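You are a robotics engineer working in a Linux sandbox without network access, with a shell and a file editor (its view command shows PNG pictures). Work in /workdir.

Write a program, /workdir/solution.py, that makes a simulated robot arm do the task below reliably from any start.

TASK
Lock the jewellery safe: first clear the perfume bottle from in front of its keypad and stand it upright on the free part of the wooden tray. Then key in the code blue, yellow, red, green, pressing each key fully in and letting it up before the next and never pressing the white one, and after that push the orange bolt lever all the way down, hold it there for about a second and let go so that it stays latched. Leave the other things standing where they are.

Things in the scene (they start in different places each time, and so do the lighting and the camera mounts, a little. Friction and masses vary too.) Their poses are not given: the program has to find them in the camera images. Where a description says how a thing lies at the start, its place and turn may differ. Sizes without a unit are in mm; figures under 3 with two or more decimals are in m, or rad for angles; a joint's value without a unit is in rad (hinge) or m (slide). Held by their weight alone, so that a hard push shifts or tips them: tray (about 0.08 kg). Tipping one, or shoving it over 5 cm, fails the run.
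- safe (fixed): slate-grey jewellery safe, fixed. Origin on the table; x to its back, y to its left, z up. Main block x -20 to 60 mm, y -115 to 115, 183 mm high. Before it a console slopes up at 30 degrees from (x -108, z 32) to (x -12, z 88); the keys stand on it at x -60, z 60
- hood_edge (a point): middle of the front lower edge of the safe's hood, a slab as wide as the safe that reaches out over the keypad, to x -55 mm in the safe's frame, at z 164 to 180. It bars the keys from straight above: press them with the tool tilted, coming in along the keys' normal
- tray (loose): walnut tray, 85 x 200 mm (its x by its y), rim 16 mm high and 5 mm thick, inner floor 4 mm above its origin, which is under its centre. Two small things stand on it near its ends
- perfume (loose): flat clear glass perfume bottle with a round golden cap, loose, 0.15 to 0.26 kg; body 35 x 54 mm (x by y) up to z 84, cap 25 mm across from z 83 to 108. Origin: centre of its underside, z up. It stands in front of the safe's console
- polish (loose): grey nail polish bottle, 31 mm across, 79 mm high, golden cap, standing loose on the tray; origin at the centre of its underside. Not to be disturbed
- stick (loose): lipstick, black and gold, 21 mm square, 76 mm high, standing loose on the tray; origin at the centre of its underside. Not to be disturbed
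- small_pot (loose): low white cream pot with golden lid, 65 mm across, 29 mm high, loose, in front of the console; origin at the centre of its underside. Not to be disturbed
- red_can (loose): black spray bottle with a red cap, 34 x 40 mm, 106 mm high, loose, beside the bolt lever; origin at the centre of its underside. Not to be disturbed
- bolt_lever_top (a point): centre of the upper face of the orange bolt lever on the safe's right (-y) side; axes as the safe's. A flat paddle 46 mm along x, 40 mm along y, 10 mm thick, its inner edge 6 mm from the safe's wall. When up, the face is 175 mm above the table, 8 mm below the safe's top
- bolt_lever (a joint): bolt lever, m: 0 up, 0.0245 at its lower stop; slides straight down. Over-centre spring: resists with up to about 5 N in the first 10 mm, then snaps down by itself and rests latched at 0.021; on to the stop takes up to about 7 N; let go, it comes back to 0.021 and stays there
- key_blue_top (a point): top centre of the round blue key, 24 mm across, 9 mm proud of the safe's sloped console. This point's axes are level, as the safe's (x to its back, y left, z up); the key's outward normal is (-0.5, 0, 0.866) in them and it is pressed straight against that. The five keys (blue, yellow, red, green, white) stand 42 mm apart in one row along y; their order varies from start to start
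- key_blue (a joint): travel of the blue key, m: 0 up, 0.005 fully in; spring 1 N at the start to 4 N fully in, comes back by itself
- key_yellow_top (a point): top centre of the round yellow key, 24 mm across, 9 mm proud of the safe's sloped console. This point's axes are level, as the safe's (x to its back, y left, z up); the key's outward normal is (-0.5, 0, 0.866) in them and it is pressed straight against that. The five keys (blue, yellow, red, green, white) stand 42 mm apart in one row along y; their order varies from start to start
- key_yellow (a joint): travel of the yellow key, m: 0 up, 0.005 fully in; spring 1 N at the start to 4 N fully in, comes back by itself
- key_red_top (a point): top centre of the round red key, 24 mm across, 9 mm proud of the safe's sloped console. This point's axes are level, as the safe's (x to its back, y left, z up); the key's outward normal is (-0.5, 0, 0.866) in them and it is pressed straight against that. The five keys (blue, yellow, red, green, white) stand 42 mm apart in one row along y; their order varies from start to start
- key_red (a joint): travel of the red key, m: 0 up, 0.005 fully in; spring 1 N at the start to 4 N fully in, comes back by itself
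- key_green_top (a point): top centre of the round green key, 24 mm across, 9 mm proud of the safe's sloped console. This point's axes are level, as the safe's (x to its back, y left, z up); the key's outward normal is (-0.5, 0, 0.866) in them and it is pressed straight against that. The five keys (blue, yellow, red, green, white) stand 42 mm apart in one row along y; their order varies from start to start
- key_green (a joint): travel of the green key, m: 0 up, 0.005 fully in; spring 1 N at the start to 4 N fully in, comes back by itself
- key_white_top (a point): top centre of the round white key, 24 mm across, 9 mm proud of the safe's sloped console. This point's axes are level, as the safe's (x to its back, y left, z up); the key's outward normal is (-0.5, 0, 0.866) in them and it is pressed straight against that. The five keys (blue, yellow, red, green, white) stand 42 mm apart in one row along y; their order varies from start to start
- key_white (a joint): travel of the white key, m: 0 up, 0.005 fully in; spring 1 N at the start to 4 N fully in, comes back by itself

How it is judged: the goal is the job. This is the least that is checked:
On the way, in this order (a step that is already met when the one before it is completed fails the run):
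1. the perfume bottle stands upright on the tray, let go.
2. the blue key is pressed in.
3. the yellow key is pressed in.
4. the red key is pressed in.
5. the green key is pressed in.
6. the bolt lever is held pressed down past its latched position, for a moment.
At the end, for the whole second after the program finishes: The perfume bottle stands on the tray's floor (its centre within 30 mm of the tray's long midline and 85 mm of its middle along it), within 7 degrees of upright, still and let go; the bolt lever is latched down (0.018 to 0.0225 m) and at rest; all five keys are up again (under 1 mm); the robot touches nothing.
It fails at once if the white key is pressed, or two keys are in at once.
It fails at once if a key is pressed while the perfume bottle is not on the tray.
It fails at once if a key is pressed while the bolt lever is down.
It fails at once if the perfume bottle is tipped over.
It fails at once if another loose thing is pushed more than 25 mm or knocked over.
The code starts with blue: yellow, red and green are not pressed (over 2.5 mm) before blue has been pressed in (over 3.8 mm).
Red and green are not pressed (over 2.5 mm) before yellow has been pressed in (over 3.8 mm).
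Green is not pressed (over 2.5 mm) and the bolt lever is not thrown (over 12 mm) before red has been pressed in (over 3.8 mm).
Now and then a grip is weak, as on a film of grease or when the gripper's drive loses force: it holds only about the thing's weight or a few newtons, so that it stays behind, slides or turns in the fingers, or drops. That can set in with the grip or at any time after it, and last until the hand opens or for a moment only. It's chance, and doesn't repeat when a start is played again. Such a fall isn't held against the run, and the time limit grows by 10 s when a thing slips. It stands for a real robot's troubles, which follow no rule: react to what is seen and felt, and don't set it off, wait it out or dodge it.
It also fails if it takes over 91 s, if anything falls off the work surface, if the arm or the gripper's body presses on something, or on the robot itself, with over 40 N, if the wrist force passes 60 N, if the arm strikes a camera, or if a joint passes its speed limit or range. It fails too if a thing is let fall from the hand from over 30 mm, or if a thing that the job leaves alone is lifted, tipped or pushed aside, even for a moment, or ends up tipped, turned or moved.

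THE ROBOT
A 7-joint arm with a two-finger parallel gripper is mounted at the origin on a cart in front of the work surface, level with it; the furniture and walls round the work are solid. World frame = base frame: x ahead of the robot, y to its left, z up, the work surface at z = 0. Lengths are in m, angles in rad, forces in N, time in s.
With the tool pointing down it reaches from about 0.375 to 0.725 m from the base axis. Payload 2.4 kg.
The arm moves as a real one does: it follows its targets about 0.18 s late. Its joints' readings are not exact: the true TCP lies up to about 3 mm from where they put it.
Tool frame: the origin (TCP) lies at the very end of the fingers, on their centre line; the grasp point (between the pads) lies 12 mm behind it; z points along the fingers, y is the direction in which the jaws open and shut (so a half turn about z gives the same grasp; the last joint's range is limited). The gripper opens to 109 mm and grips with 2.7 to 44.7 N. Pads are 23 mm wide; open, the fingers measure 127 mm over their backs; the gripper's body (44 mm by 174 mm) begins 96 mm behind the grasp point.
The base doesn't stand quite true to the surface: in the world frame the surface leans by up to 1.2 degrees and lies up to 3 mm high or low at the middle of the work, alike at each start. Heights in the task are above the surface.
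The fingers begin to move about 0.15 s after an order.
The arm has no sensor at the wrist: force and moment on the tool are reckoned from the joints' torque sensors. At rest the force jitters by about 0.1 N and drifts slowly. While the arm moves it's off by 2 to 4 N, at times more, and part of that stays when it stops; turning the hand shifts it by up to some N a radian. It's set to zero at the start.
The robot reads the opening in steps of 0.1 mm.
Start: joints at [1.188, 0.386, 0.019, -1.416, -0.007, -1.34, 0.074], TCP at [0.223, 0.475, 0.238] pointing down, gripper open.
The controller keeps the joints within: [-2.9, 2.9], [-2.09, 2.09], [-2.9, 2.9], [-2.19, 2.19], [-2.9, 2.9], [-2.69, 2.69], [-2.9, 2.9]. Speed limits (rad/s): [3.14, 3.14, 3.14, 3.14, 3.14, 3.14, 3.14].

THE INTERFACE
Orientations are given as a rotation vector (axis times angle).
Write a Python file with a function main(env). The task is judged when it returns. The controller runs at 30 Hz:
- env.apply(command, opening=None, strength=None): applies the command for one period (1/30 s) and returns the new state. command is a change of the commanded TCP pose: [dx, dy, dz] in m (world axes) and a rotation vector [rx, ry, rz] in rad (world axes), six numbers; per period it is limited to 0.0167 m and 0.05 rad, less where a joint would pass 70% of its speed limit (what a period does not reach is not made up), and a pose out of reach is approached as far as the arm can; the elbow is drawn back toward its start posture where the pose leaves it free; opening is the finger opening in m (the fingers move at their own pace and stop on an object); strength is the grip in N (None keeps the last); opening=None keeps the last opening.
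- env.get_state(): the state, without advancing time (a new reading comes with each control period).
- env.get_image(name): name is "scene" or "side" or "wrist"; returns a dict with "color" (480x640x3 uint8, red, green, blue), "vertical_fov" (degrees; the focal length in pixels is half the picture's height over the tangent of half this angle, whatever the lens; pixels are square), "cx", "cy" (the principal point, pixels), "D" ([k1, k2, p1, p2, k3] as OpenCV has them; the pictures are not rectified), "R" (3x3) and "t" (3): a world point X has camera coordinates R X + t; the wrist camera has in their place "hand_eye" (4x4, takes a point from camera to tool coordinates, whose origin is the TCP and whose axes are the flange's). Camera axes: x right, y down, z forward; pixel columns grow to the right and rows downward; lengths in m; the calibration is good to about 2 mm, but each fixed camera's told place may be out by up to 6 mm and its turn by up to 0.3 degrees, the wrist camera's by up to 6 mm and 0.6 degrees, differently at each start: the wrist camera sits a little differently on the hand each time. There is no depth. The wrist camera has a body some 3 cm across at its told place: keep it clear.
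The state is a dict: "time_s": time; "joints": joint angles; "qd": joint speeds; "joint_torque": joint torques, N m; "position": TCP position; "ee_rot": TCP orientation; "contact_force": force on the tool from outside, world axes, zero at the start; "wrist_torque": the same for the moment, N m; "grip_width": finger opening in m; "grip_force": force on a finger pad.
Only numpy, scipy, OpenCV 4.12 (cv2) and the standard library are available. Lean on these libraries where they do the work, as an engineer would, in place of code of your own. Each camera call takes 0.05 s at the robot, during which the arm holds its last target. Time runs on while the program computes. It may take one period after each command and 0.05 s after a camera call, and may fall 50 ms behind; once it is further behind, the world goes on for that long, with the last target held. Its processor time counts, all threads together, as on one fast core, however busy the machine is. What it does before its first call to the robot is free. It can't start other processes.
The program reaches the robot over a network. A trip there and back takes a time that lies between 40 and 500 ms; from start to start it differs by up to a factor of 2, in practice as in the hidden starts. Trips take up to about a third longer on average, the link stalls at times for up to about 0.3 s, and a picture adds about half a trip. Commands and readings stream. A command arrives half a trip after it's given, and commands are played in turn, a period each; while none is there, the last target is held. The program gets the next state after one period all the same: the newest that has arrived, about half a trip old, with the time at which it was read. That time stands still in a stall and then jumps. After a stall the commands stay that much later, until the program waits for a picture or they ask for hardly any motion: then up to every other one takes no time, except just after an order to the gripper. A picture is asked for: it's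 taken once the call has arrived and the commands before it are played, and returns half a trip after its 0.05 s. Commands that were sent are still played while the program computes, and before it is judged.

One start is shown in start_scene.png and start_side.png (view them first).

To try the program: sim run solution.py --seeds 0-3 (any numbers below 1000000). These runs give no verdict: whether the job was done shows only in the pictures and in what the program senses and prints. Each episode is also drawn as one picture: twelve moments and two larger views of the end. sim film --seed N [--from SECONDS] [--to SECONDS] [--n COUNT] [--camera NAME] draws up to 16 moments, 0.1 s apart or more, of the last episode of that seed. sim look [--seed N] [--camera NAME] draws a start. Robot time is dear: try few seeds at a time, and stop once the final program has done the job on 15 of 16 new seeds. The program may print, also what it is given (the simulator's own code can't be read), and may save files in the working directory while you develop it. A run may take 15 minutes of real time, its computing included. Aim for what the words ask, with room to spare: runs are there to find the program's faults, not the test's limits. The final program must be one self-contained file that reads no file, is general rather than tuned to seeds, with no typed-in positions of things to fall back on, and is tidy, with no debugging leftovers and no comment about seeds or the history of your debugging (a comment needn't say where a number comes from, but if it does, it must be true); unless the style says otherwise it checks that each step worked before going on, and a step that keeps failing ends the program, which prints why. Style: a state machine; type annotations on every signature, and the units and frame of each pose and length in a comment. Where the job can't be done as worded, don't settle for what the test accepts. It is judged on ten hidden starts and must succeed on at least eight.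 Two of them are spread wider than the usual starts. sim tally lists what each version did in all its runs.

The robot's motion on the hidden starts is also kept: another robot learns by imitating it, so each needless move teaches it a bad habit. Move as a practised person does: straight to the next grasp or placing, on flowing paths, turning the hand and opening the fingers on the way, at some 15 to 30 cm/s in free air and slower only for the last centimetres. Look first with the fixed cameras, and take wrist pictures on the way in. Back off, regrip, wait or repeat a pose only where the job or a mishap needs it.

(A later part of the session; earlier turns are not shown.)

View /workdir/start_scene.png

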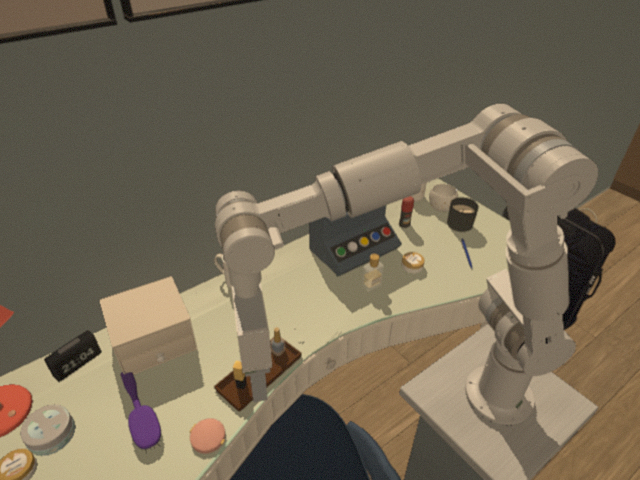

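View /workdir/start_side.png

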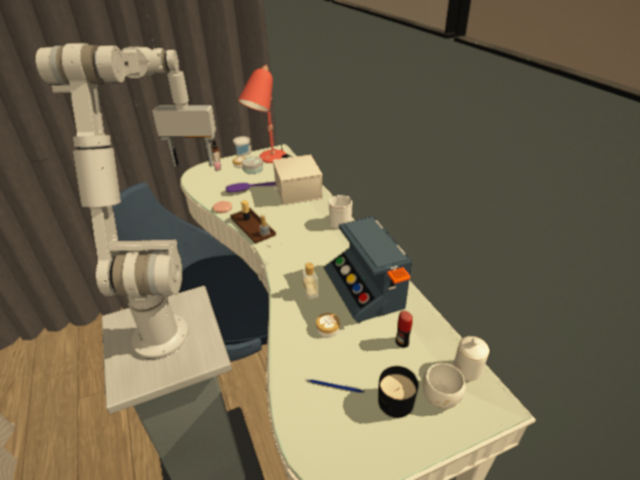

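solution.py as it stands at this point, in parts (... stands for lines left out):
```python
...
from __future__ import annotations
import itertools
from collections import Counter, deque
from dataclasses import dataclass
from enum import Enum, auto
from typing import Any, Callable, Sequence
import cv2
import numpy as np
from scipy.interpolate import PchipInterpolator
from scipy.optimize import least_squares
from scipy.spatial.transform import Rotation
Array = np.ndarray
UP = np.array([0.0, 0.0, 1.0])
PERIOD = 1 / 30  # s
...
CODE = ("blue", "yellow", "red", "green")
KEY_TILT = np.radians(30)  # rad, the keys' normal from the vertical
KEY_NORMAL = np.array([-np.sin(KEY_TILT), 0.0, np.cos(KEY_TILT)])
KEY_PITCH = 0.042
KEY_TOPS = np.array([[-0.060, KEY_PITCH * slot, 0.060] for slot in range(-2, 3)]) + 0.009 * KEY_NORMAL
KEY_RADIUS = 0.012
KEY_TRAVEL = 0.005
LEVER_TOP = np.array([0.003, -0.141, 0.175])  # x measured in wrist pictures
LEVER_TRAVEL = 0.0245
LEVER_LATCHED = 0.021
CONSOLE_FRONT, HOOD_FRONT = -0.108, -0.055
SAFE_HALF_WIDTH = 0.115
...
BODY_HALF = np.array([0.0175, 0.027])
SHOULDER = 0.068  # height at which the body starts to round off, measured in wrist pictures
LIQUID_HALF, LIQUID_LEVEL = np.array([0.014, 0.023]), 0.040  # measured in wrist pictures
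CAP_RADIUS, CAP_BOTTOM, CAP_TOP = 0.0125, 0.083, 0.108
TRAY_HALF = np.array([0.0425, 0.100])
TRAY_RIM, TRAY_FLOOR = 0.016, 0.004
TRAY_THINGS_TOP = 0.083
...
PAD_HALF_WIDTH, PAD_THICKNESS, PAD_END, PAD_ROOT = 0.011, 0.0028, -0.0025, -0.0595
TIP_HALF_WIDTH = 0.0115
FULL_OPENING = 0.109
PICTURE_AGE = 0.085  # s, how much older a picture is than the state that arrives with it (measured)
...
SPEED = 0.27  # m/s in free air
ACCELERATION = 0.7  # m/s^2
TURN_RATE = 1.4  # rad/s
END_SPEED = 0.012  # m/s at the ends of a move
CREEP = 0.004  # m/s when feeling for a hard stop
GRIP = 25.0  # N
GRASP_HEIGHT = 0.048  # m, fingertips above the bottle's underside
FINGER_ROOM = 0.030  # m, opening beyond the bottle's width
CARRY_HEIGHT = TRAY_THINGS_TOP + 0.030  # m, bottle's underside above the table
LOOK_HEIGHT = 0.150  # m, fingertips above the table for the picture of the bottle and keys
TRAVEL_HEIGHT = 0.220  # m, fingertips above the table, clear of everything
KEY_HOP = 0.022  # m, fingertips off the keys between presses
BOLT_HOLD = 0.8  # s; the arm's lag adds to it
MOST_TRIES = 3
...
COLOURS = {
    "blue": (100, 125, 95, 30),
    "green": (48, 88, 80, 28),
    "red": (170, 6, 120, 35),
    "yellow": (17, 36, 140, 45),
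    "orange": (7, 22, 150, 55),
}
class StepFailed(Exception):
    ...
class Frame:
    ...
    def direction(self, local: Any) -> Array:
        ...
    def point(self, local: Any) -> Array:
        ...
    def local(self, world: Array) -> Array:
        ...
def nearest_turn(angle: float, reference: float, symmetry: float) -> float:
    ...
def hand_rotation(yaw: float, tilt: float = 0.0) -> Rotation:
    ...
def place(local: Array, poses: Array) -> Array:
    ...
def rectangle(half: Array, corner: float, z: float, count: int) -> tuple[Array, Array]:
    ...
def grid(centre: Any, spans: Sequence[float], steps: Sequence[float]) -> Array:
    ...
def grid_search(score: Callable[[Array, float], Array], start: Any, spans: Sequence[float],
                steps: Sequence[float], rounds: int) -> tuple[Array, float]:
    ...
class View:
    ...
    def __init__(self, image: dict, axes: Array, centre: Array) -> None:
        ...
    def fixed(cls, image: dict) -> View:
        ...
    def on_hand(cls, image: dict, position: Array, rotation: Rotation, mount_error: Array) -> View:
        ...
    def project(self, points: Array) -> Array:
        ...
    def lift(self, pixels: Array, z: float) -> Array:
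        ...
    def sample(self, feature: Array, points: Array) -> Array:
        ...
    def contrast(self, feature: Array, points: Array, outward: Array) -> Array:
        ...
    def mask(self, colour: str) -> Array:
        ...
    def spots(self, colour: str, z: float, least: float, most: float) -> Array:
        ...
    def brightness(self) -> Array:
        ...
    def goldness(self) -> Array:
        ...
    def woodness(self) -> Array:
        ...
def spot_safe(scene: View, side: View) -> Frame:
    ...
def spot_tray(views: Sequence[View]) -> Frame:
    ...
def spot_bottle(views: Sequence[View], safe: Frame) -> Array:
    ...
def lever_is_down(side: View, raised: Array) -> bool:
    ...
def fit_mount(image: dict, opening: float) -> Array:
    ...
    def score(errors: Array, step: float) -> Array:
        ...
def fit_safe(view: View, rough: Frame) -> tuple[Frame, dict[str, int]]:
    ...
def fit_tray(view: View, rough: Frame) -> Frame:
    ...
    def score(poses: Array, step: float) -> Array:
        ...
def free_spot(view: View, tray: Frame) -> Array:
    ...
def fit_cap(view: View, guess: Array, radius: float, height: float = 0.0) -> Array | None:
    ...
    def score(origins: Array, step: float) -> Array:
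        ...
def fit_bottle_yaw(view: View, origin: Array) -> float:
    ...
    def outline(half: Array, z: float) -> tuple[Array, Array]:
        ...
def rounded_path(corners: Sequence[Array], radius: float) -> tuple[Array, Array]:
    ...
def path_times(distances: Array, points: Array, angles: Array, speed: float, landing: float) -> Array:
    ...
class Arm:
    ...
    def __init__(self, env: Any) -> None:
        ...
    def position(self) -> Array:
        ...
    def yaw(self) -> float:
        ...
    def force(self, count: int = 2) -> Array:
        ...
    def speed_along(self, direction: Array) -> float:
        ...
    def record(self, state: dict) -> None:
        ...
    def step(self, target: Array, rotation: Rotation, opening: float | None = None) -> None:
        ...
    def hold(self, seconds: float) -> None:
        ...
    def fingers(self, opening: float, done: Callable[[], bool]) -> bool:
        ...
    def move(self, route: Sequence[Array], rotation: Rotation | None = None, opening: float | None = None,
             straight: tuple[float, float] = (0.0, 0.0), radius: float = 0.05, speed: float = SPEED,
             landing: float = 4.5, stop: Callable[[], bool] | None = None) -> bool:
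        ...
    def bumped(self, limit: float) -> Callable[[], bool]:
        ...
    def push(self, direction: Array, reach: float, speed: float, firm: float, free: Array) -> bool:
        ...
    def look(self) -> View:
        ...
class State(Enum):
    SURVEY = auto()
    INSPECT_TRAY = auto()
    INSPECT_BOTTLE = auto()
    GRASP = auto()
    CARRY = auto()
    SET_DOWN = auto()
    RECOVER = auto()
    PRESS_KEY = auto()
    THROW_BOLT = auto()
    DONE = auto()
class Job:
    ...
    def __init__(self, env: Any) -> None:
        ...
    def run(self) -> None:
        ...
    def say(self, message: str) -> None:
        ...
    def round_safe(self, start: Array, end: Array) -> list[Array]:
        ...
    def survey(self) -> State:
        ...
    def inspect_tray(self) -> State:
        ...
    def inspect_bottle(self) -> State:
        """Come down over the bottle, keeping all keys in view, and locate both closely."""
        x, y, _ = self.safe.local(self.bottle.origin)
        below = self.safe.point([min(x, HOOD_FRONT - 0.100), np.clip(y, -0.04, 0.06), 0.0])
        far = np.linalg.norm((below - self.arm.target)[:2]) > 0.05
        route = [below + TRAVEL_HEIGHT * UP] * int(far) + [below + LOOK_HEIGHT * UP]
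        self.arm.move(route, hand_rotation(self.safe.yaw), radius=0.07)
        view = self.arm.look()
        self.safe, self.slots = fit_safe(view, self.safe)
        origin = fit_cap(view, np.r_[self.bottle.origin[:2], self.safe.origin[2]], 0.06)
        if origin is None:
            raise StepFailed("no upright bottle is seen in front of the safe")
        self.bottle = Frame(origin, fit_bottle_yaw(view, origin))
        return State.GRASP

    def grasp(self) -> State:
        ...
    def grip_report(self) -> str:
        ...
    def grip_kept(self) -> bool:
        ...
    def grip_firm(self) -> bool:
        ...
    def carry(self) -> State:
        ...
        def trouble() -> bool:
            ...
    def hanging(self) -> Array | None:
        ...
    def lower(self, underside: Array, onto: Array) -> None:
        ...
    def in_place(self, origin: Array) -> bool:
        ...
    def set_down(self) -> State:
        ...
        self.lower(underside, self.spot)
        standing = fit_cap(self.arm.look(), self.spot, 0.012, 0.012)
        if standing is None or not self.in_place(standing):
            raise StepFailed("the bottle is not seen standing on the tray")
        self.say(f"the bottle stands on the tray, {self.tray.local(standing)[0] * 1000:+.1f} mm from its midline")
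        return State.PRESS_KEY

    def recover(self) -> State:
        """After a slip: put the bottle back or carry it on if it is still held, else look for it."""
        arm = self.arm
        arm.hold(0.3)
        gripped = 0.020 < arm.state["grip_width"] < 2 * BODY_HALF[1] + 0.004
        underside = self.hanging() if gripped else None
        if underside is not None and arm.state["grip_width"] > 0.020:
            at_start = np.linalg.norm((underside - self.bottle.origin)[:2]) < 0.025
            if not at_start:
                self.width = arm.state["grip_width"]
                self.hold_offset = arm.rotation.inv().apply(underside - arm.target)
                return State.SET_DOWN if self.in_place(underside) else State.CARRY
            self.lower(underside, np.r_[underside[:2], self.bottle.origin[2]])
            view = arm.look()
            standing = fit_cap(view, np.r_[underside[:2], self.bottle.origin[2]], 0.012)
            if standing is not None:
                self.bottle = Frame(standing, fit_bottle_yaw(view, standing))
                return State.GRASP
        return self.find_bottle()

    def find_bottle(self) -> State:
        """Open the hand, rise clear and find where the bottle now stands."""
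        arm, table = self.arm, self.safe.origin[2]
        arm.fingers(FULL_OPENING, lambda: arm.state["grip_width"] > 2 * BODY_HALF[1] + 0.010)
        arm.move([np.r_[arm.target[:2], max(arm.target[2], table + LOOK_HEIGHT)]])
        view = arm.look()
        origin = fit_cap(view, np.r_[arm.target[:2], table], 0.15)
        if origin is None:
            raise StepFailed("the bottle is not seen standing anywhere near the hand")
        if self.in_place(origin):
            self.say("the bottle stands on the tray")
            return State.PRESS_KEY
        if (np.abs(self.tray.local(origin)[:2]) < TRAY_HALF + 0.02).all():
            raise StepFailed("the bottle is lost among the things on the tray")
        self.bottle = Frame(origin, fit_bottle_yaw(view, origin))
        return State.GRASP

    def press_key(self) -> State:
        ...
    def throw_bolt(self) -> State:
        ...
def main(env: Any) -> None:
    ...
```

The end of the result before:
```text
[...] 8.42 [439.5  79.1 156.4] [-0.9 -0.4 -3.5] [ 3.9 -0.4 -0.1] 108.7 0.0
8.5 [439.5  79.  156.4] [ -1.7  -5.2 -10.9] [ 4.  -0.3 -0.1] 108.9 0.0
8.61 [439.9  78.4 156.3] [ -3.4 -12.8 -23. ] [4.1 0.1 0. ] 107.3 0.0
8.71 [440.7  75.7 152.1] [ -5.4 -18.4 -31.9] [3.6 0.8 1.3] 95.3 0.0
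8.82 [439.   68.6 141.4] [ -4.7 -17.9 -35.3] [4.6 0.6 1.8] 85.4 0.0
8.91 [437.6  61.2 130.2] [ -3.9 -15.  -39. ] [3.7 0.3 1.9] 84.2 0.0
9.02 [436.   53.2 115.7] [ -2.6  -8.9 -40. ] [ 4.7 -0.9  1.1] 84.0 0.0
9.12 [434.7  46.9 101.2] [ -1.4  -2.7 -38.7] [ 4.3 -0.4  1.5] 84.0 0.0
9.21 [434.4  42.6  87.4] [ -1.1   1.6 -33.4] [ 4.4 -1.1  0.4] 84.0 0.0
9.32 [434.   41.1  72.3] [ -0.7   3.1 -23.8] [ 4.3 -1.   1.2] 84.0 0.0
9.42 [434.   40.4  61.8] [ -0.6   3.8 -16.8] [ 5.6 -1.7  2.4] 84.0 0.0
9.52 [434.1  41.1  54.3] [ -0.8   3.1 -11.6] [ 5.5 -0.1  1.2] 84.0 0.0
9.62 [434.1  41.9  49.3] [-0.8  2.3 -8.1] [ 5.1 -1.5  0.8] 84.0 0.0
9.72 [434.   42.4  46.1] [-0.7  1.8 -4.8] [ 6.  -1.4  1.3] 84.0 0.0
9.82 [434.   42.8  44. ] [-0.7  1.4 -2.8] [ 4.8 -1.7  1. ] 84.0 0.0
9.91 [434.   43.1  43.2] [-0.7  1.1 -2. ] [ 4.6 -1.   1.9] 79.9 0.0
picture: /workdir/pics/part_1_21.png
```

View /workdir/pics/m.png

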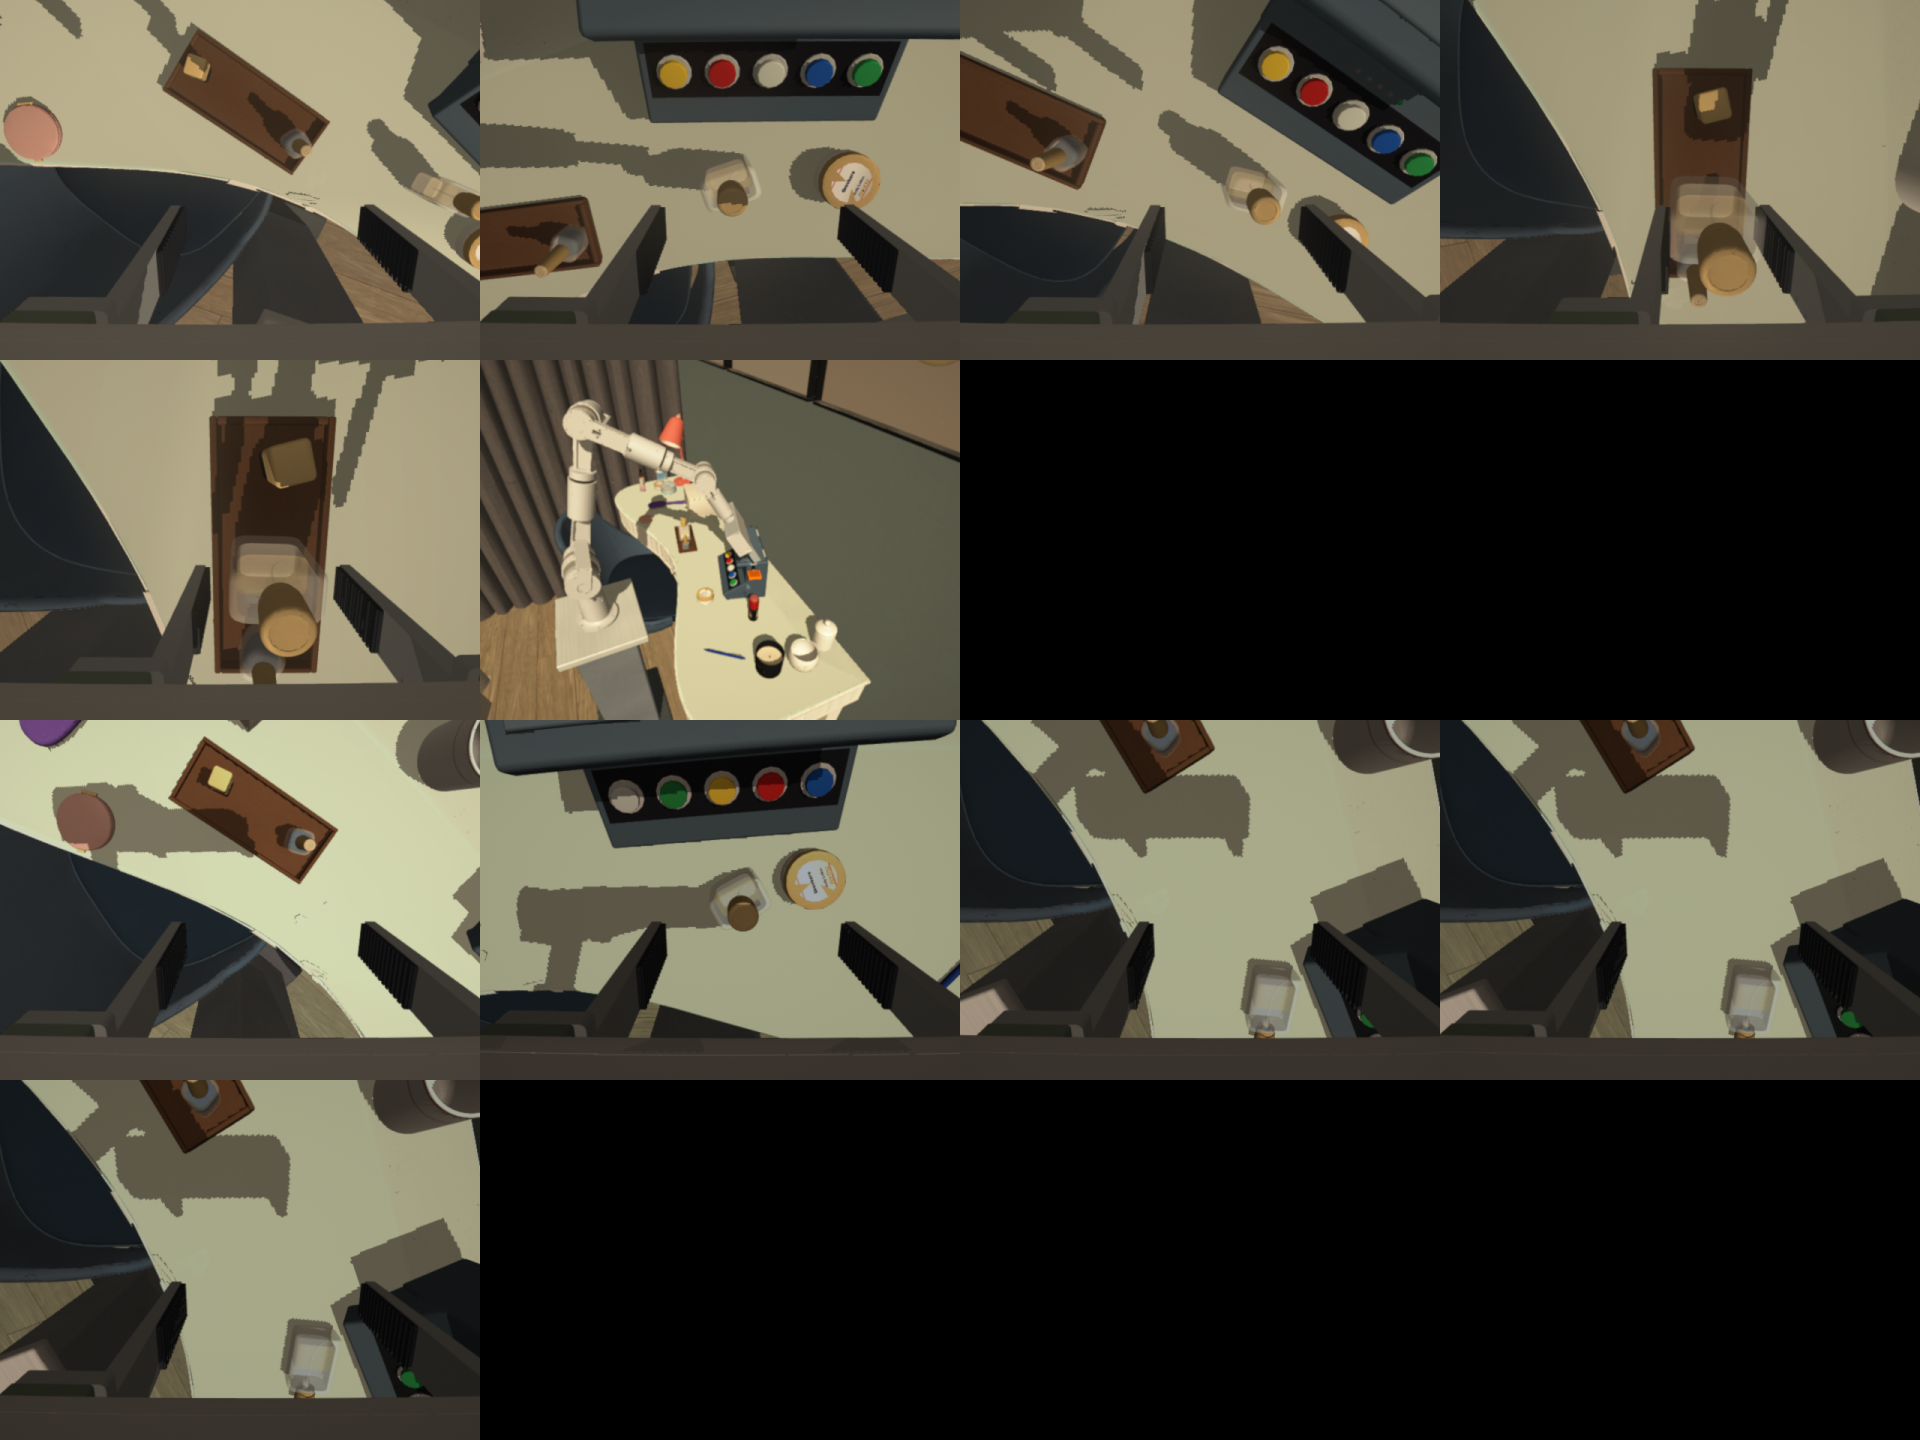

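```bash
cd /workdir; python3 - <<'E'
s=open('solution.py').read()
def rep(a,b):
    global s
    assert s.count(a)==1,a
    s=s.replace(a,b)
def between(a,b,new):
    global s
    i=s.index(a);j=s.index(b,i);s=s[:i]+new+s[j:]
between("    def recover(","        if origin is None:\n            raise StepFailed(\"the bottle is not seen standing anywhere",'''    def recover(self) -> State:
        """After a slip: put the bottle back or carry it on if it is still held, else look for it."""
        arm = self.arm
        lost_at = arm.readings[0]["position"]  # m, world: where the hand was just before the slip was felt
        arm.hold(0.3)  # the arm comes to rest for the picture
        gripped = 1.5 * CAP_RADIUS < arm.state["grip_width"] < 2 * np.linalg.norm(BODY_HALF)
        underside = self.hanging() if gripped else None
        if underside is None or arm.state["grip_width"] < 1.5 * CAP_RADIUS:
            return self.find_bottle(lost_at)
        if np.linalg.norm((underside - self.bottle.origin)[:2]) > 0.025:
            self.width = arm.state["grip_width"]
            self.hold_offset = arm.rotation.inv().apply(underside - arm.target)
            return State.SET_DOWN if self.in_place(underside) else State.CARRY
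        below = np.r_[underside[:2], self.bottle.origin[2]]
        self.lower(underside, below)
        view = arm.look()
        standing = fit_cap(view, below, 0.012)
        if standing is None:
            return self.find_bottle(below)
        self.bottle = Frame(standing, fit_bottle_yaw(view, standing))
        return State.GRASP

    def find_bottle(self, near: Array) -> State:
        """Open the hand, rise clear over a point (m, world) and find where the bottle stands near it."""
        arm, table = self.arm, self.safe.origin[2]
        if arm.target[2] < table + CAP_TOP + 0.020:
            arm.fingers(FULL_OPENING, lambda: arm.state["grip_width"] > 2 * BODY_HALF[1] + 0.010)
        level = max(arm.target[2], table + LOOK_HEIGHT)
        arm.move([np.r_[arm.target[:2], level], np.r_[near[:2], level]], opening=FULL_OPENING)
        view = arm.look()
        origin = fit_cap(view, np.r_[near[:2], table], 0.12)
''')
open('solution.py','w').write(s)
E
python3 - <<'E'
import pickle,glob,numpy as np
for f in sorted(glob.glob('/workdir/data/run_[0-9]*.pkl')):
    L=pickle.load(open(f,'rb'))['log'];g=np.array([l[2]['grip_force'] for l in L if .05<l[2]['grip_width']<.0528 and l[2]['position'][2]>.06]);print(f[18:22],g.min().round(),g.max().round(),end='; ')
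E
cat solution.py
```

```text
0.pk 0.0 35.0; 1.pk 35.0 35.0; 10.p 0.0 35.0; 11.p 0.0 35.0; """Lock the jewellery safe: perfume bottle onto the tray, key in the code, throw the bolt.

Units are m, rad, N and s. Frames:
  world  the robot's base: x ahead, y left, z up
  safe   origin on the table under the safe: x to its back, y to its left, z up
  tray   origin on the table under its centre: x across it, y along it, z up
  tool   origin at the fingertips: z along the fingers, y along the jaws, x toward the camera
"""
from __future__ import annotations

import itertools
from collections import Counter, deque
from dataclasses import dataclass
from enum import Enum, auto
from typing import Any, Callable, Sequence

import cv2
import numpy as np
from scipy.interpolate import PchipInterpolator
from scipy.optimize import least_squares
from scipy.spatial.transform import Rotation

Array = np.ndarray
UP = np.array([0.0, 0.0, 1.0])
PERIOD = 1 / 30  # s

# The safe (m, safe frame).
CODE = ("blue", "yellow", "red", "green")
KEY_TILT = np.radians(30)  # rad, the keys' normal from the vertical
KEY_NORMAL = np.array([-np.sin(KEY_TILT), 0.0, np.cos(KEY_TILT)])
KEY_PITCH = 0.042
KEY_TOPS = np.array([[-0.060, KEY_PITCH * slot, 0.060] for slot in range(-2, 3)]) + 0.009 * KEY_NORMAL
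KEY_RADIUS = 0.012
KEY_TRAVEL = 0.005
LEVER_TOP = np.array([0.003, -0.141, 0.175])  # x measured in wrist pictures
LEVER_TRAVEL = 0.0245
LEVER_LATCHED = 0.021
CONSOLE_FRONT, HOOD_FRONT = -0.108, -0.055
SAFE_HALF_WIDTH = 0.115

# The bottle and the tray (m, own frames).
BODY_HALF = np.array([0.0175, 0.027])
SHOULDER = 0.068  # height at which the body starts to round off, measured in wrist pictures
LIQUID_HALF, LIQUID_LEVEL = np.array([0.014, 0.023]), 0.040  # measured in wrist pictures
CAP_RADIUS, CAP_BOTTOM, CAP_TOP = 0.0125, 0.083, 0.108
TRAY_HALF = np.array([0.0425, 0.100])
TRAY_RIM, TRAY_FLOOR = 0.016, 0.004
TRAY_THINGS_TOP = 0.083

# The hand (m, tool frame); the pads' outline is calibrated from wrist pictures and felt key depths.
PAD_HALF_WIDTH, PAD_THICKNESS, PAD_END, PAD_ROOT = 0.011, 0.0028, -0.0025, -0.0595
TIP_HALF_WIDTH = 0.0115
FULL_OPENING = 0.109
PICTURE_AGE = 0.085  # s, how much older a picture is than the state that arrives with it (measured)

# How the job is done.
SPEED = 0.27  # m/s in free air
ACCELERATION = 0.7  # m/s^2
TURN_RATE = 1.4  # rad/s
END_SPEED = 0.012  # m/s at the ends of a move
CREEP = 0.004  # m/s when feeling for a hard stop
GRIP = 25.0  # N
GRASP_HEIGHT = 0.048  # m, fingertips above the bottle's underside
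FINGER_ROOM = 0.030  # m, opening beyond the bottle's width
CARRY_HEIGHT = TRAY_THINGS_TOP + 0.030  # m, bottle's underside above the table
LOOK_HEIGHT = 0.150  # m, fingertips above the table for the picture of the bottle and keys
TRAVEL_HEIGHT = 0.220  # m, fingertips above the table, clear of everything
KEY_HOP = 0.022  # m, fingertips off the keys between presses
BOLT_HOLD = 0.8  # s; the arm's lag adds to it
MOST_TRIES = 3

# Hue from, hue to, least saturation, least value (OpenCV's 8-bit HSV).
COLOURS = {
    "blue": (100, 125, 95, 30),
    "green": (48, 88, 80, 28),
    "red": (170, 6, 120, 35),
    "yellow": (17, 36, 140, 45),
    "orange": (7, 22, 150, 55),
}


class StepFailed(Exception):
    """A step did not work; the message says why."""


# ---------------------------------------------------------------- geometry


@dataclass(frozen=True)
class Frame:
    """An upright frame."""

    origin: Array  # m, world
    yaw: float  # rad about world z

    def direction(self, local: Any) -> Array:
        """Vectors of this frame in world axes."""
        return np.asarray(local, float) @ Rotation.from_euler("z", self.yaw).as_matrix().T

    def point(self, local: Any) -> Array:
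        """Points of this frame (m) in the world (m)."""
        return self.origin + self.direction(local)

    def local(self, world: Array) -> Array:
        """World points (m) in this frame (m)."""
        return (world - self.origin) @ Rotation.from_euler("z", self.yaw).as_matrix()


def nearest_turn(angle: float, reference: float, symmetry: float) -> float:
    """The angle plus the multiple of `symmetry` that brings it nearest `reference` (all rad)."""
    return angle + symmetry * round((reference - angle) / symmetry)


def hand_rotation(yaw: float, tilt: float = 0.0) -> Rotation:
    """Tool orientation (world): camera side toward `yaw`, fingers `tilt` from down that way (rad)."""
    return Rotation.from_euler("ZYX", [yaw, -tilt, np.pi])


def place(local: Array, poses: Array) -> Array:
    """Points (N x 3, m, own frame) under H world poses (x, y, z in m, yaw in rad): H x N x 3."""
    x, y, z, yaw = poses.T[:, :, None]
    cos, sin = np.cos(yaw), np.sin(yaw)
    return np.stack([x + cos * local[:, 0] - sin * local[:, 1],
                     y + sin * local[:, 0] + cos * local[:, 1], z + local[:, 2]], axis=-1)


def rectangle(half: Array, corner: float, z: float, count: int) -> tuple[Array, Array]:
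    """Points (m, own frame) and outward normals, `count` a side, of a level rectangle less its corners."""
    run = np.linspace(-1, 1, count)[:, None]
    points, normals = [], []
    for axis, sign in itertools.product((0, 1), (-1, 1)):
        normal, along = sign * np.eye(3)[axis], np.eye(3)[1 - axis]
        points.append(normal * half[axis] + run * along * (half[1 - axis] - corner) + z * UP)
        normals.append(np.tile(normal, (count, 1)))
    return np.vstack(points), np.vstack(normals)


def grid(centre: Any, spans: Sequence[float], steps: Sequence[float]) -> Array:
    """All parameter rows within `spans` of `centre`, `steps` apart."""
    axes = [c + step * np.arange(-round(span / step), round(span / step) + 1)
            for c, span, step in zip(centre, spans, steps)]
    return np.stack(np.meshgrid(*axes, indexing="ij"), axis=-1).reshape(-1, len(axes))


def grid_search(score: Callable[[Array, float], Array], start: Any, spans: Sequence[float],
                steps: Sequence[float], rounds: int) -> tuple[Array, float]:
    """Best parameters and their score, halving the grid each round.

    `score` gets the parameter rows and the first parameter's step, which sets how sharply it looks.
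    """
    best, spans, steps = np.asarray(start, float), np.asarray(spans), np.asarray(steps)
    for _ in range(rounds):
        rows = grid(best, spans, steps)
        scores = score(rows, steps[0])
        best = rows[scores.argmax()]
        spans, steps = np.minimum(spans, steps) * (spans > 0), steps / 2
    return best, float(scores.max())


# ---------------------------------------------------------------- pictures


class View:
    """A picture and the pose of the camera that took it."""

    def __init__(self, image: dict, axes: Array, centre: Array) -> None:
        self.axes = axes  # rows: the camera's axes in the world
        self.centre = centre  # m, world
        self.focal = image["color"].shape[0] / 2 / np.tan(np.radians(image["vertical_fov"]) / 2)  # px
        self.principal = np.array([image["cx"], image["cy"]])  # px
        self.distortion = np.asarray(image["D"], float)
        self.hsv = cv2.cvtColor(image["color"], cv2.COLOR_RGB2HSV)
        smooth = cv2.GaussianBlur(image["color"].astype(np.float32), (0, 0), 0.7)
        self.log_rgb = cv2.split(cv2.log(smooth + 6))

    @classmethod
    def fixed(cls, image: dict) -> View:
        """The view of a fixed camera."""
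        axes = np.asarray(image["R"])
        return cls(image, axes, -axes.T @ np.asarray(image["t"]))

    @classmethod
    def on_hand(cls, image: dict, position: Array, rotation: Rotation, mount_error: Array) -> View:
        """The wrist view at a tool pose (m, world), its mount shifted by `mount_error` (m, tool)."""
        hand_eye = np.asarray(image["hand_eye"])
        return cls(image, (rotation.as_matrix() @ hand_eye[:3, :3]).T,
                   position + rotation.apply(hand_eye[:3, 3] + mount_error))

    def project(self, points: Array) -> Array:
        """Pixels of world points (m); much faster than cv2.projectPoints on large batches."""
        x, y, z = self.axes @ (points - self.centre).reshape(-1, 3).T
        x, y = x / z, y / z
        k1, k2, p1, p2, k3 = self.distortion
        r2 = x * x + y * y
        scale = 1 + r2 * (k1 + r2 * (k2 + r2 * k3)) + 2 * (p1 * y + p2 * x)
        pixels = np.stack([x * scale + p2 * r2, y * scale + p1 * r2], axis=-1)
        return (self.focal * pixels + self.principal).reshape(*points.shape[:-1], 2)

    def lift(self, pixels: Array, z: float) -> Array:
        """World points (N x 3, m) at which pixels' rays reach the height `z` (m, world)."""
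        if len(pixels) == 0:
            return np.empty((0, 3))
        distorted = ((pixels - self.principal) / self.focal).reshape(-1, 1, 2)
        flat = cv2.undistortPoints(distorted, np.eye(3), self.distortion).reshape(-1, 2)
        rays = np.column_stack([flat, np.ones(len(flat))]) @ self.axes
        return self.centre + rays * ((z - self.centre[2]) / rays[:, 2:])

    def sample(self, feature: Array, points: Array) -> Array:
        """A feature picture's values at world points (m)."""
        pixels = self.project(points).astype(np.float32).reshape(-1, points.shape[-2], 2)
        values = cv2.remap(feature, pixels, None, cv2.INTER_LINEAR, borderMode=cv2.BORDER_REPLICATE)
        return values.reshape(points.shape[:-1])

    def contrast(self, feature: Array, points: Array, outward: Array) -> Array:
        """A feature's value inside an outline less that outside (points and offsets in m, world)."""
        return self.sample(feature, points - outward) - self.sample(feature, points + outward)

    def mask(self, colour: str) -> Array:
        """1 where the picture has a named colour."""
        first, last, saturation, value = COLOURS[colour]
        hues = [(first, last)] if first < last else [(first, 180), (0, last)]
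        return sum(cv2.inRange(self.hsv, (a, saturation, value), (b, 255, 255)) for a, b in hues) // 255

    def spots(self, colour: str, z: float, least: float, most: float) -> Array:
        """Centres (m, world) of a colour's patches at height `z` (m) whose area (m^2) is in range."""
        _, _, stats, centres = cv2.connectedComponentsWithStats(self.mask(colour))
        points = self.lift(centres[1:], z)
        area = stats[1:, cv2.CC_STAT_AREA] * ((points - self.centre) @ self.axes[2] / self.focal) ** 2
        return points[(area > least) & (area < most)]

    def brightness(self) -> Array:
        """Log brightness: an edge is as strong in shadow as in light."""
        return sum(self.log_rgb) / 3

    def goldness(self) -> Array:
        """High on gold, low on the table and on glass, in shadow or light."""
        red, green, blue = self.log_rgb
        return (red + green) / 2 - blue

    def woodness(self) -> Array:
        """High on walnut, low on the table and on the things on the tray, in shadow or light."""
        red, green, _ = self.log_rgb
        return red - green


# ---------------------------------------------------------------- first look: the fixed cameras


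def spot_safe(scene: View, side: View) -> Frame:
    """Rough safe frame: the orange patch and turn that best explain the coloured keys."""
    key_area = np.pi * KEY_RADIUS ** 2  # m^2
    keys = [view.spots(colour, KEY_TOPS[0, 2], 0.1 * key_area, 2 * key_area)
            for view in (scene, side) for colour in CODE]
    best_score, best = 2.0, None
    for lever in side.spots("orange", LEVER_TOP[2], 0.0006, 0.003):
        poses = grid([*lever, np.arctan2(lever[1], lever[0])], [0, 0, 0, 1.4], [1, 1, 1, 0.01])
        slots = place(KEY_TOPS - LEVER_TOP, poses)
        misses = [np.linalg.norm(slots[:, :, None] - found, axis=-1).min(axis=(1, 2))
                  for found in keys if len(found)]
        scores = np.exp(-0.5 * (np.reshape(misses, (-1, len(poses))) / 0.014) ** 2).sum(axis=0)
        if scores.max() > best_score:
            yaw = poses[scores.argmax(), 3]
            best_score, best = scores.max(), Frame(Frame(lever, yaw).point(-LEVER_TOP), yaw)
    if best is None:
        raise StepFailed("the fixed cameras do not show the safe's lever and keys")
    return best


def spot_tray(views: Sequence[View]) -> Frame:
    """Rough tray frame: the dark walnut patch within reach whose size is most like the tray's."""
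    best_miss, best = 0.09, None  # m
    for view, least in itertools.product(views, (0.15, 0.22, 0.3, 0.45)):
        mask = ((view.woodness() > least) & (view.hsv[..., 2] < 160)).astype(np.uint8)
        mask = cv2.morphologyEx(mask, cv2.MORPH_OPEN, np.ones((3, 3)))
        mask = cv2.morphologyEx(mask, cv2.MORPH_CLOSE, np.ones((5, 5)))
        for outline in cv2.findContours(mask, cv2.RETR_EXTERNAL, cv2.CHAIN_APPROX_SIMPLE)[0]:
            if cv2.contourArea(outline) < 200:
                continue
            points = view.lift(outline[:, 0].astype(float), TRAY_RIM / 2)
            centre, size, degrees = cv2.minAreaRect(points[:, :2].astype(np.float32))
            miss = np.abs(np.sort(size) - 2 * TRAY_HALF).sum()
            if miss < best_miss and centre[0] > 0.2 and 0.35 < np.hypot(*centre) < 0.75:
                yaw = np.radians(degrees) + (np.pi / 2 if size[0] > size[1] else 0.0)
                best_miss, best = miss, Frame(np.array([*centre, 0.0]), yaw)
    if best is None:
        raise StepFailed("the fixed cameras do not show the tray")
    return best


def spot_bottle(views: Sequence[View], safe: Frame) -> Array:
    """Rough bottle origin (m, world): where both cameras see a cap-sized gold spot before the safe."""
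    step = 0.003  # m
    local = grid([-0.19, 0.0, (CAP_BOTTOM + CAP_TOP) / 2], [0.10, 0.16, 0], [step] * 3)
    points = safe.point(local).reshape(len(np.unique(local[:, 0])), -1, 3)
    maps = []
    for view in views:
        gold = view.sample(np.minimum(view.goldness(), 1.0) * (view.hsv[..., 2] > 70), points)
        maps.append(cv2.GaussianBlur(gold, (0, 0), 0.007 / step) - cv2.GaussianBlur(gold, (0, 0), 0.018 / step))
    slack = np.ones((7, 7))  # the two cameras' calibrations disagree by a centimetre or two
    agreed = np.minimum(*(cv2.dilate(m, slack) for m in maps)) + 0.2 * sum(maps)
    clear_of_console = local[:, 0] < CONSOLE_FRONT - BODY_HALF[0]
    return points.reshape(-1, 3)[(agreed.ravel() * clear_of_console).argmax()] * [1, 1, 0]


def lever_is_down(side: View, raised: Array) -> bool:
    """Whether the lever shows nearer its latched place than `raised` (m, world), where this camera saw it."""
    misses = [np.linalg.norm(side.spots("orange", place_now[2], 0.0004, 0.003) - place_now, axis=1).min(initial=1.0)
              for place_now in (raised - LEVER_LATCHED * UP, raised)]
    return bool(misses[0] < min(misses[1], 0.03))


# ---------------------------------------------------------------- close looks: the wrist camera
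< truncated lines 313-641 >
            State.PRESS_KEY: (self.press_key, State.PRESS_KEY),
            State.THROW_BOLT: (self.throw_bolt, State.THROW_BOLT),
        }
        state, failures = State.SURVEY, Counter()
        while state is not State.DONE:
            method, fallback = steps[state]
            try:
                state = method()
            except StepFailed as reason:
                failures[state] += 1
                self.say(f"{state.name} failed: {reason}")
                if failures[state] >= MOST_TRIES:
                    self.say(f"giving up: {state.name} keeps failing")
                    return
                state = fallback
        self.say("the safe is locked")

    def say(self, message: str) -> None:
        """Print a message with the robot's time."""
        print(f"{self.arm.state['time_s']:5.1f} s  {message}")

    def round_safe(self, start: Array, end: Array) -> list[Array]:
        """A way point (m, world) by the hood's left corner, if the straight way passes too near it."""
        corner = np.array([HOOD_FRONT - 0.070, SAFE_HALF_WIDTH + 0.060])  # m, safe
        right, left = sorted(self.safe.local(np.array([start, end])), key=lambda point: point[1])
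        if not right[1] < corner[1] < left[1]:
            return []
        crossing = right + (left - right) * (corner[1] - right[1]) / (left[1] - right[1])
        return [self.safe.point([*corner, crossing[2]])] if crossing[0] > corner[0] else []

    def survey(self) -> State:
        """Find everything roughly with the fixed cameras, and the wrist camera's place on the hand."""
        scene, side = (View.fixed(self.env.get_image(name)) for name in ("scene", "side"))
        self.safe = spot_safe(scene, side)
        self.tray = spot_tray([scene, side])
        self.bottle = Frame(spot_bottle([scene, side], self.safe), self.safe.yaw)
        self.lever_up = self.safe.point(LEVER_TOP)
        self.arm.mount_error = fit_mount(self.env.get_image("wrist"), self.arm.state["grip_width"])
        return State.INSPECT_TRAY

    def inspect_tray(self) -> State:
        """Pass over the tray on the way to the bottle and find its free part."""
        legs = np.linalg.norm((np.array([self.arm.target, self.bottle.origin]) - self.tray.origin)[:, :2], axis=1)
        yaw = self.arm.yaw + (self.safe.yaw - self.arm.yaw) * legs[0] / legs.sum()
        self.arm.move([Frame(self.tray.origin, yaw).point([-0.065, 0.0, TRAVEL_HEIGHT])], hand_rotation(yaw))
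        view = self.arm.look()
        self.tray = fit_tray(view, self.tray)
        self.spot = free_spot(view, self.tray)
        return State.INSPECT_BOTTLE

    def inspect_bottle(self) -> State:
        """Come down over the bottle, keeping all keys in view, and locate both closely."""
        x, y, _ = self.safe.local(self.bottle.origin)
        below = self.safe.point([min(x, HOOD_FRONT - 0.100), np.clip(y, -0.04, 0.06), 0.0])
        far = np.linalg.norm((below - self.arm.target)[:2]) > 0.05
        route = [below + TRAVEL_HEIGHT * UP] * int(far) + [below + LOOK_HEIGHT * UP]
        self.arm.move(route, hand_rotation(self.safe.yaw), radius=0.07)
        view = self.arm.look()
        self.safe, self.slots = fit_safe(view, self.safe)
        origin = fit_cap(view, np.r_[self.bottle.origin[:2], self.safe.origin[2]], 0.06)
        if origin is None:
            raise StepFailed("no upright bottle is seen in front of the safe")
        self.bottle = Frame(origin, fit_bottle_yaw(view, origin))
        return State.GRASP

    def grasp(self) -> State:
        """Take the bottle by the pair of faces that lays the hand's long body alongside the hood."""
        arm = self.arm
        yaw = nearest_turn(self.bottle.yaw, self.safe.yaw, np.pi / 2)
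        across = 2 * BODY_HALF[int(abs(np.cos(yaw - self.bottle.yaw)) > 0.5)]
        grip_point = self.bottle.origin + GRASP_HEIGHT * UP
        over_cap = self.bottle.origin + CAP_TOP * UP
        route = [over_cap, grip_point] if arm.target[2] > over_cap[2] else [grip_point]
        if not arm.move(route, hand_rotation(yaw), across + FINGER_ROOM, straight=(0.0, CAP_BOTTOM - GRASP_HEIGHT),
                        speed=0.16, stop=arm.bumped(15.0)):
            raise StepFailed("the fingers met something on the way down")
        arm.fingers(0.0, lambda: min(state["grip_force"] for state in list(arm.readings)[-4:]) > 0.5 * GRIP)
        arm.target = arm.position  # at rest, so this takes out the offset between commands and readings
        self.width, self.hold_offset = arm.state["grip_width"], np.array([0.0, 0.0, GRASP_HEIGHT])
        squeeze = 2 * BODY_HALF - self.width  # m; a grip across the corners is wider than the faces
        if not (((squeeze > -0.001) & (squeeze < 0.004)).any() and self.grip_firm()):
            raise StepFailed(f"no firm, flat grip ({self.grip_report()})")
        return State.CARRY

    def grip_report(self) -> str:
        """The grip's opening and force, for a message."""
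        return f"{self.arm.state['grip_width'] * 1000:.0f} mm, {self.arm.state['grip_force']:.0f} N"

    def grip_kept(self) -> bool:
        """Whether the fingers are as far apart as when they took hold."""
        return abs(self.arm.state["grip_width"] - self.width) < 0.002

    def grip_firm(self) -> bool:
        """Whether the fingers also press about as hard as ordered."""
        return self.grip_kept() and self.arm.state["grip_force"] > 0.8 * GRIP

    def carry(self) -> State:
        """Lift the bottle over the tray's things to just above its place, jaws across the tray."""
        arm = self.arm
        bearing = np.arctan2(self.spot[1], self.spot[0])
        rotation = hand_rotation(nearest_turn(self.tray.yaw + np.pi / 2, bearing + 0.5, np.pi))
        goal = self.spot - rotation.apply(self.hold_offset)
        level = goal[2] - TRAY_FLOOR + CARRY_HEIGHT
        lifted, over = np.r_[arm.target[:2], level], np.r_[goal[:2], level]

        def trouble() -> bool:
            """A weakening grip is worth stopping for only while the bottle can go straight back down."""
            over_start = np.linalg.norm((arm.target - self.bottle.origin)[:2]) < 0.01
            return not (self.grip_firm() if over_start else self.grip_kept())

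        if not arm.move([lifted, *self.round_safe(lifted, over), over, goal + 0.050 * UP], rotation,
                        straight=(0.05, 0.035), radius=0.045, stop=trouble):
            raise StepFailed(f"the grip gave way ({self.grip_report()})")
        return State.SET_DOWN

    def hanging(self) -> Array | None:
        """The held bottle's underside (m, world) from a wrist picture, or None if it is not seen."""
        expected = self.arm.target + self.arm.rotation.apply(self.hold_offset)
        seen = fit_cap(self.arm.look(), expected - 0.030 * UP, 0.012, 0.036)
        return None if seen is None else np.r_[seen[:2], min(seen[2], expected[2])]  # it cannot slide up

    def lower(self, underside: Array, onto: Array) -> None:
        """Bring the held bottle's `underside` down `onto` a point (m, world), and let go as it stands."""
        arm = self.arm
        goal, free = arm.target + onto - underside, arm.force(6)
        heights = [height for height in (0.020, 0.002) if goal[2] + height < arm.target[2]]  # m
        if heights:
            arm.move([goal + height * UP for height in heights], speed=0.12, stop=arm.bumped(12.0))
        # In a weak grip the bottle slides up and never feels firm; the picture afterwards is the check.
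        arm.push(-UP, arm.target[2] - goal[2] + 0.005, 2 * CREEP, 4.0, free)
        arm.step(np.r_[arm.target[:2], arm.position[2]], arm.rotation)
        held = arm.state["grip_width"]
        arm.fingers(2 * BODY_HALF[1] + FINGER_ROOM, lambda: arm.state["grip_width"] > held + 0.006)

    def in_place(self, origin: Array) -> bool:
        """Whether a bottle origin (m, world) is inside the tray's rim, on or over its free part."""
        return bool((np.abs(self.tray.local(origin) - self.tray.local(self.spot))[:2] < [0.020, 0.030]).all())

    def set_down(self) -> State:
        """See how the bottle hangs, stand it on the tray's floor, let go and see that it stands."""
        underside = self.hanging()
        if underside is None or not self.grip_kept():
            raise StepFailed(f"the bottle is not seen in the hand ({self.grip_report()})")
        self.lower(underside, self.spot)
        standing = fit_cap(self.arm.look(), self.spot, 0.012, 0.012)
        if standing is None or not self.in_place(standing):
            raise StepFailed("the bottle is not seen standing on the tray")
        self.say(f"the bottle stands on the tray, {self.tray.local(standing)[0] * 1000:+.1f} mm from its midline")
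        return State.PRESS_KEY

    def recover(self) -> State:
        """After a slip: put the bottle back or carry it on if it is still held, else look for it."""
        arm = self.arm
        lost_at = arm.readings[0]["position"]  # m, world: where the hand was just before the slip was felt
        arm.hold(0.3)  # the arm comes to rest for the picture
        gripped = 1.5 * CAP_RADIUS < arm.state["grip_width"] < 2 * np.linalg.norm(BODY_HALF)
        underside = self.hanging() if gripped else None
        if underside is None or arm.state["grip_width"] < 1.5 * CAP_RADIUS:
            return self.find_bottle(lost_at)
        if np.linalg.norm((underside - self.bottle.origin)[:2]) > 0.025:
            self.width = arm.state["grip_width"]
            self.hold_offset = arm.rotation.inv().apply(underside - arm.target)
            return State.SET_DOWN if self.in_place(underside) else State.CARRY
        below = np.r_[underside[:2], self.bottle.origin[2]]
        self.lower(underside, below)
        view = arm.look()
        standing = fit_cap(view, below, 0.012)
        if standing is None:
            return self.find_bottle(below)
        self.bottle = Frame(standing, fit_bottle_yaw(view, standing))
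        return State.GRASP

    def find_bottle(self, near: Array) -> State:
        """Open the hand, rise clear over a point (m, world) and find where the bottle stands near it."""
        arm, table = self.arm, self.safe.origin[2]
        if arm.target[2] < table + CAP_TOP + 0.020:
            arm.fingers(FULL_OPENING, lambda: arm.state["grip_width"] > 2 * BODY_HALF[1] + 0.010)
        level = max(arm.target[2], table + LOOK_HEIGHT)
        arm.move([np.r_[arm.target[:2], level], np.r_[near[:2], level]], opening=FULL_OPENING)
        view = arm.look()
        origin = fit_cap(view, np.r_[near[:2], table], 0.12)
        if origin is None:
            raise StepFailed("the bottle is not seen standing anywhere near the hand")
        if self.in_place(origin):
            self.say("the bottle stands on the tray")
            return State.PRESS_KEY
        if (np.abs(self.tray.local(origin)[:2]) < TRAY_HALF + 0.02).all():
            raise StepFailed("the bottle is lost among the things on the tray")
        self.bottle = Frame(origin, fit_bottle_yaw(view, origin))
        return State.GRASP

    def press_key(self) -> State:
        """Press the code's next key along its normal until it bottoms."""
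        arm, colour = self.arm, self.keys_left[0]
        normal = self.safe.direction(KEY_NORMAL)
        # A near keypad folds the elbow to its limit; a little less tilt moves the wrist out.
        nearest = np.linalg.norm(self.safe.point(KEY_TOPS)[:, :2], axis=1).min()  # m from the base axis
        tilt = np.interp(nearest, [0.43, 0.52], [KEY_TILT - 0.17, KEY_TILT])
        rotation = hand_rotation(self.safe.yaw, tilt)
        proud = TIP_HALF_WIDTH * np.sin(KEY_TILT - tilt) + self.key_depth_error
        top = self.safe.point(KEY_TOPS[self.slots[colour]]) + proud * normal  # the fingertips at first touch
        if np.linalg.norm(self.safe.local(arm.target) - KEY_TOPS, axis=1).min() > 0.04:
            # From the tray: up past the bottle's cap, then shut the fingers and turn on the way.
            risen, before = np.r_[arm.target[:2], self.spot[2] + CAP_TOP + 0.050], top + 0.07 * normal
            arrived = arm.move([risen, *self.round_safe(risen, before), before, top - 0.0025 * normal], rotation, 0.0,
                               straight=(0.07, 0.04), radius=0.04, landing=3.5, stop=arm.bumped(22.0))
        else:
            # From a key: let it up fully, then hop over the row.
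            risen = arm.target + (KEY_HOP - (arm.target - top) @ normal) * normal
            arrived = arm.move([risen, top + KEY_HOP * normal, top - (KEY_TRAVEL - 0.001) * normal], rotation,
                               radius=0.016)
        bottomed = arrived and arm.push(-normal, 0.010, CREEP, 6.5, arm.force(10))
        miss = (arm.position - top) @ normal + KEY_TRAVEL
        if not bottomed or abs(miss) > 0.005:
            raise StepFailed(f"the {colour} key did not bottom where it should")
        self.key_depth_error += miss
        self.say(f"the {colour} key bottomed {miss * 1000:+.1f} mm from where expected")
        self.keys_left.pop(0)
        return State.PRESS_KEY if self.keys_left else State.THROW_BOLT

    def throw_bolt(self) -> State:
        """Push the lever to its stop with the fingertips' lower edge, hold it, let go and see it latched."""
        arm = self.arm
        lower_edge = arm.rotation.apply([-TIP_HALF_WIDTH, 0.0, 0.0])
        touch = self.safe.point(LEVER_TOP) - lower_edge + self.key_depth_error * UP
        here, route = self.safe.local(arm.target), []
        if here[0] < HOOD_FRONT:  # from the keypad: out from under the hood, then up in front of it
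            out = here + (here[0] - (HOOD_FRONT - 0.035)) / np.sin(KEY_TILT) * KEY_NORMAL
            route = list(self.safe.point([out, [out[0], LEVER_TOP[1], TRAVEL_HEIGHT]]))
        above = np.r_[touch[:2], self.safe.origin[2] + TRAVEL_HEIGHT]
        arm.move([*route, above, touch - (LEVER_TRAVEL - 0.0005) * UP], radius=0.03, landing=2.5)
        free = arm.force(12)
        stopped = arm.push(-UP, 0.010, 1.5 * CREEP, 10.0, free)
        depth = touch[2] - arm.position[2]
        at_stop = stopped and abs(depth - LEVER_TRAVEL) < 0.005
        if at_stop:
            for _ in range(round(BOLT_HOLD / PERIOD)):
                excess = (arm.force() - free)[2] - 14.0  # N
                arm.step(arm.target + 1.5e-5 * excess * UP, arm.rotation)
        arm.move([above], speed=0.15)
        if not at_stop:
            raise StepFailed(f"the lever's stop was not felt ({depth * 1000:.0f} mm down)")
        if not lever_is_down(View.fixed(self.env.get_image("side")), self.lever_up):
            raise StepFailed("the lever is not seen latched")
        self.say(f"the lever stopped {depth * 1000:.1f} mm down and stays latched")
        return State.DONE


def main(env: Any) -> None:
    """Do the job."""
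    Job(env).run()
Traceback (most recent call last):
  File "<stdin>", line 3, in <module>
ValueError: zero-size array to reduction operation minimum which has no identity
```

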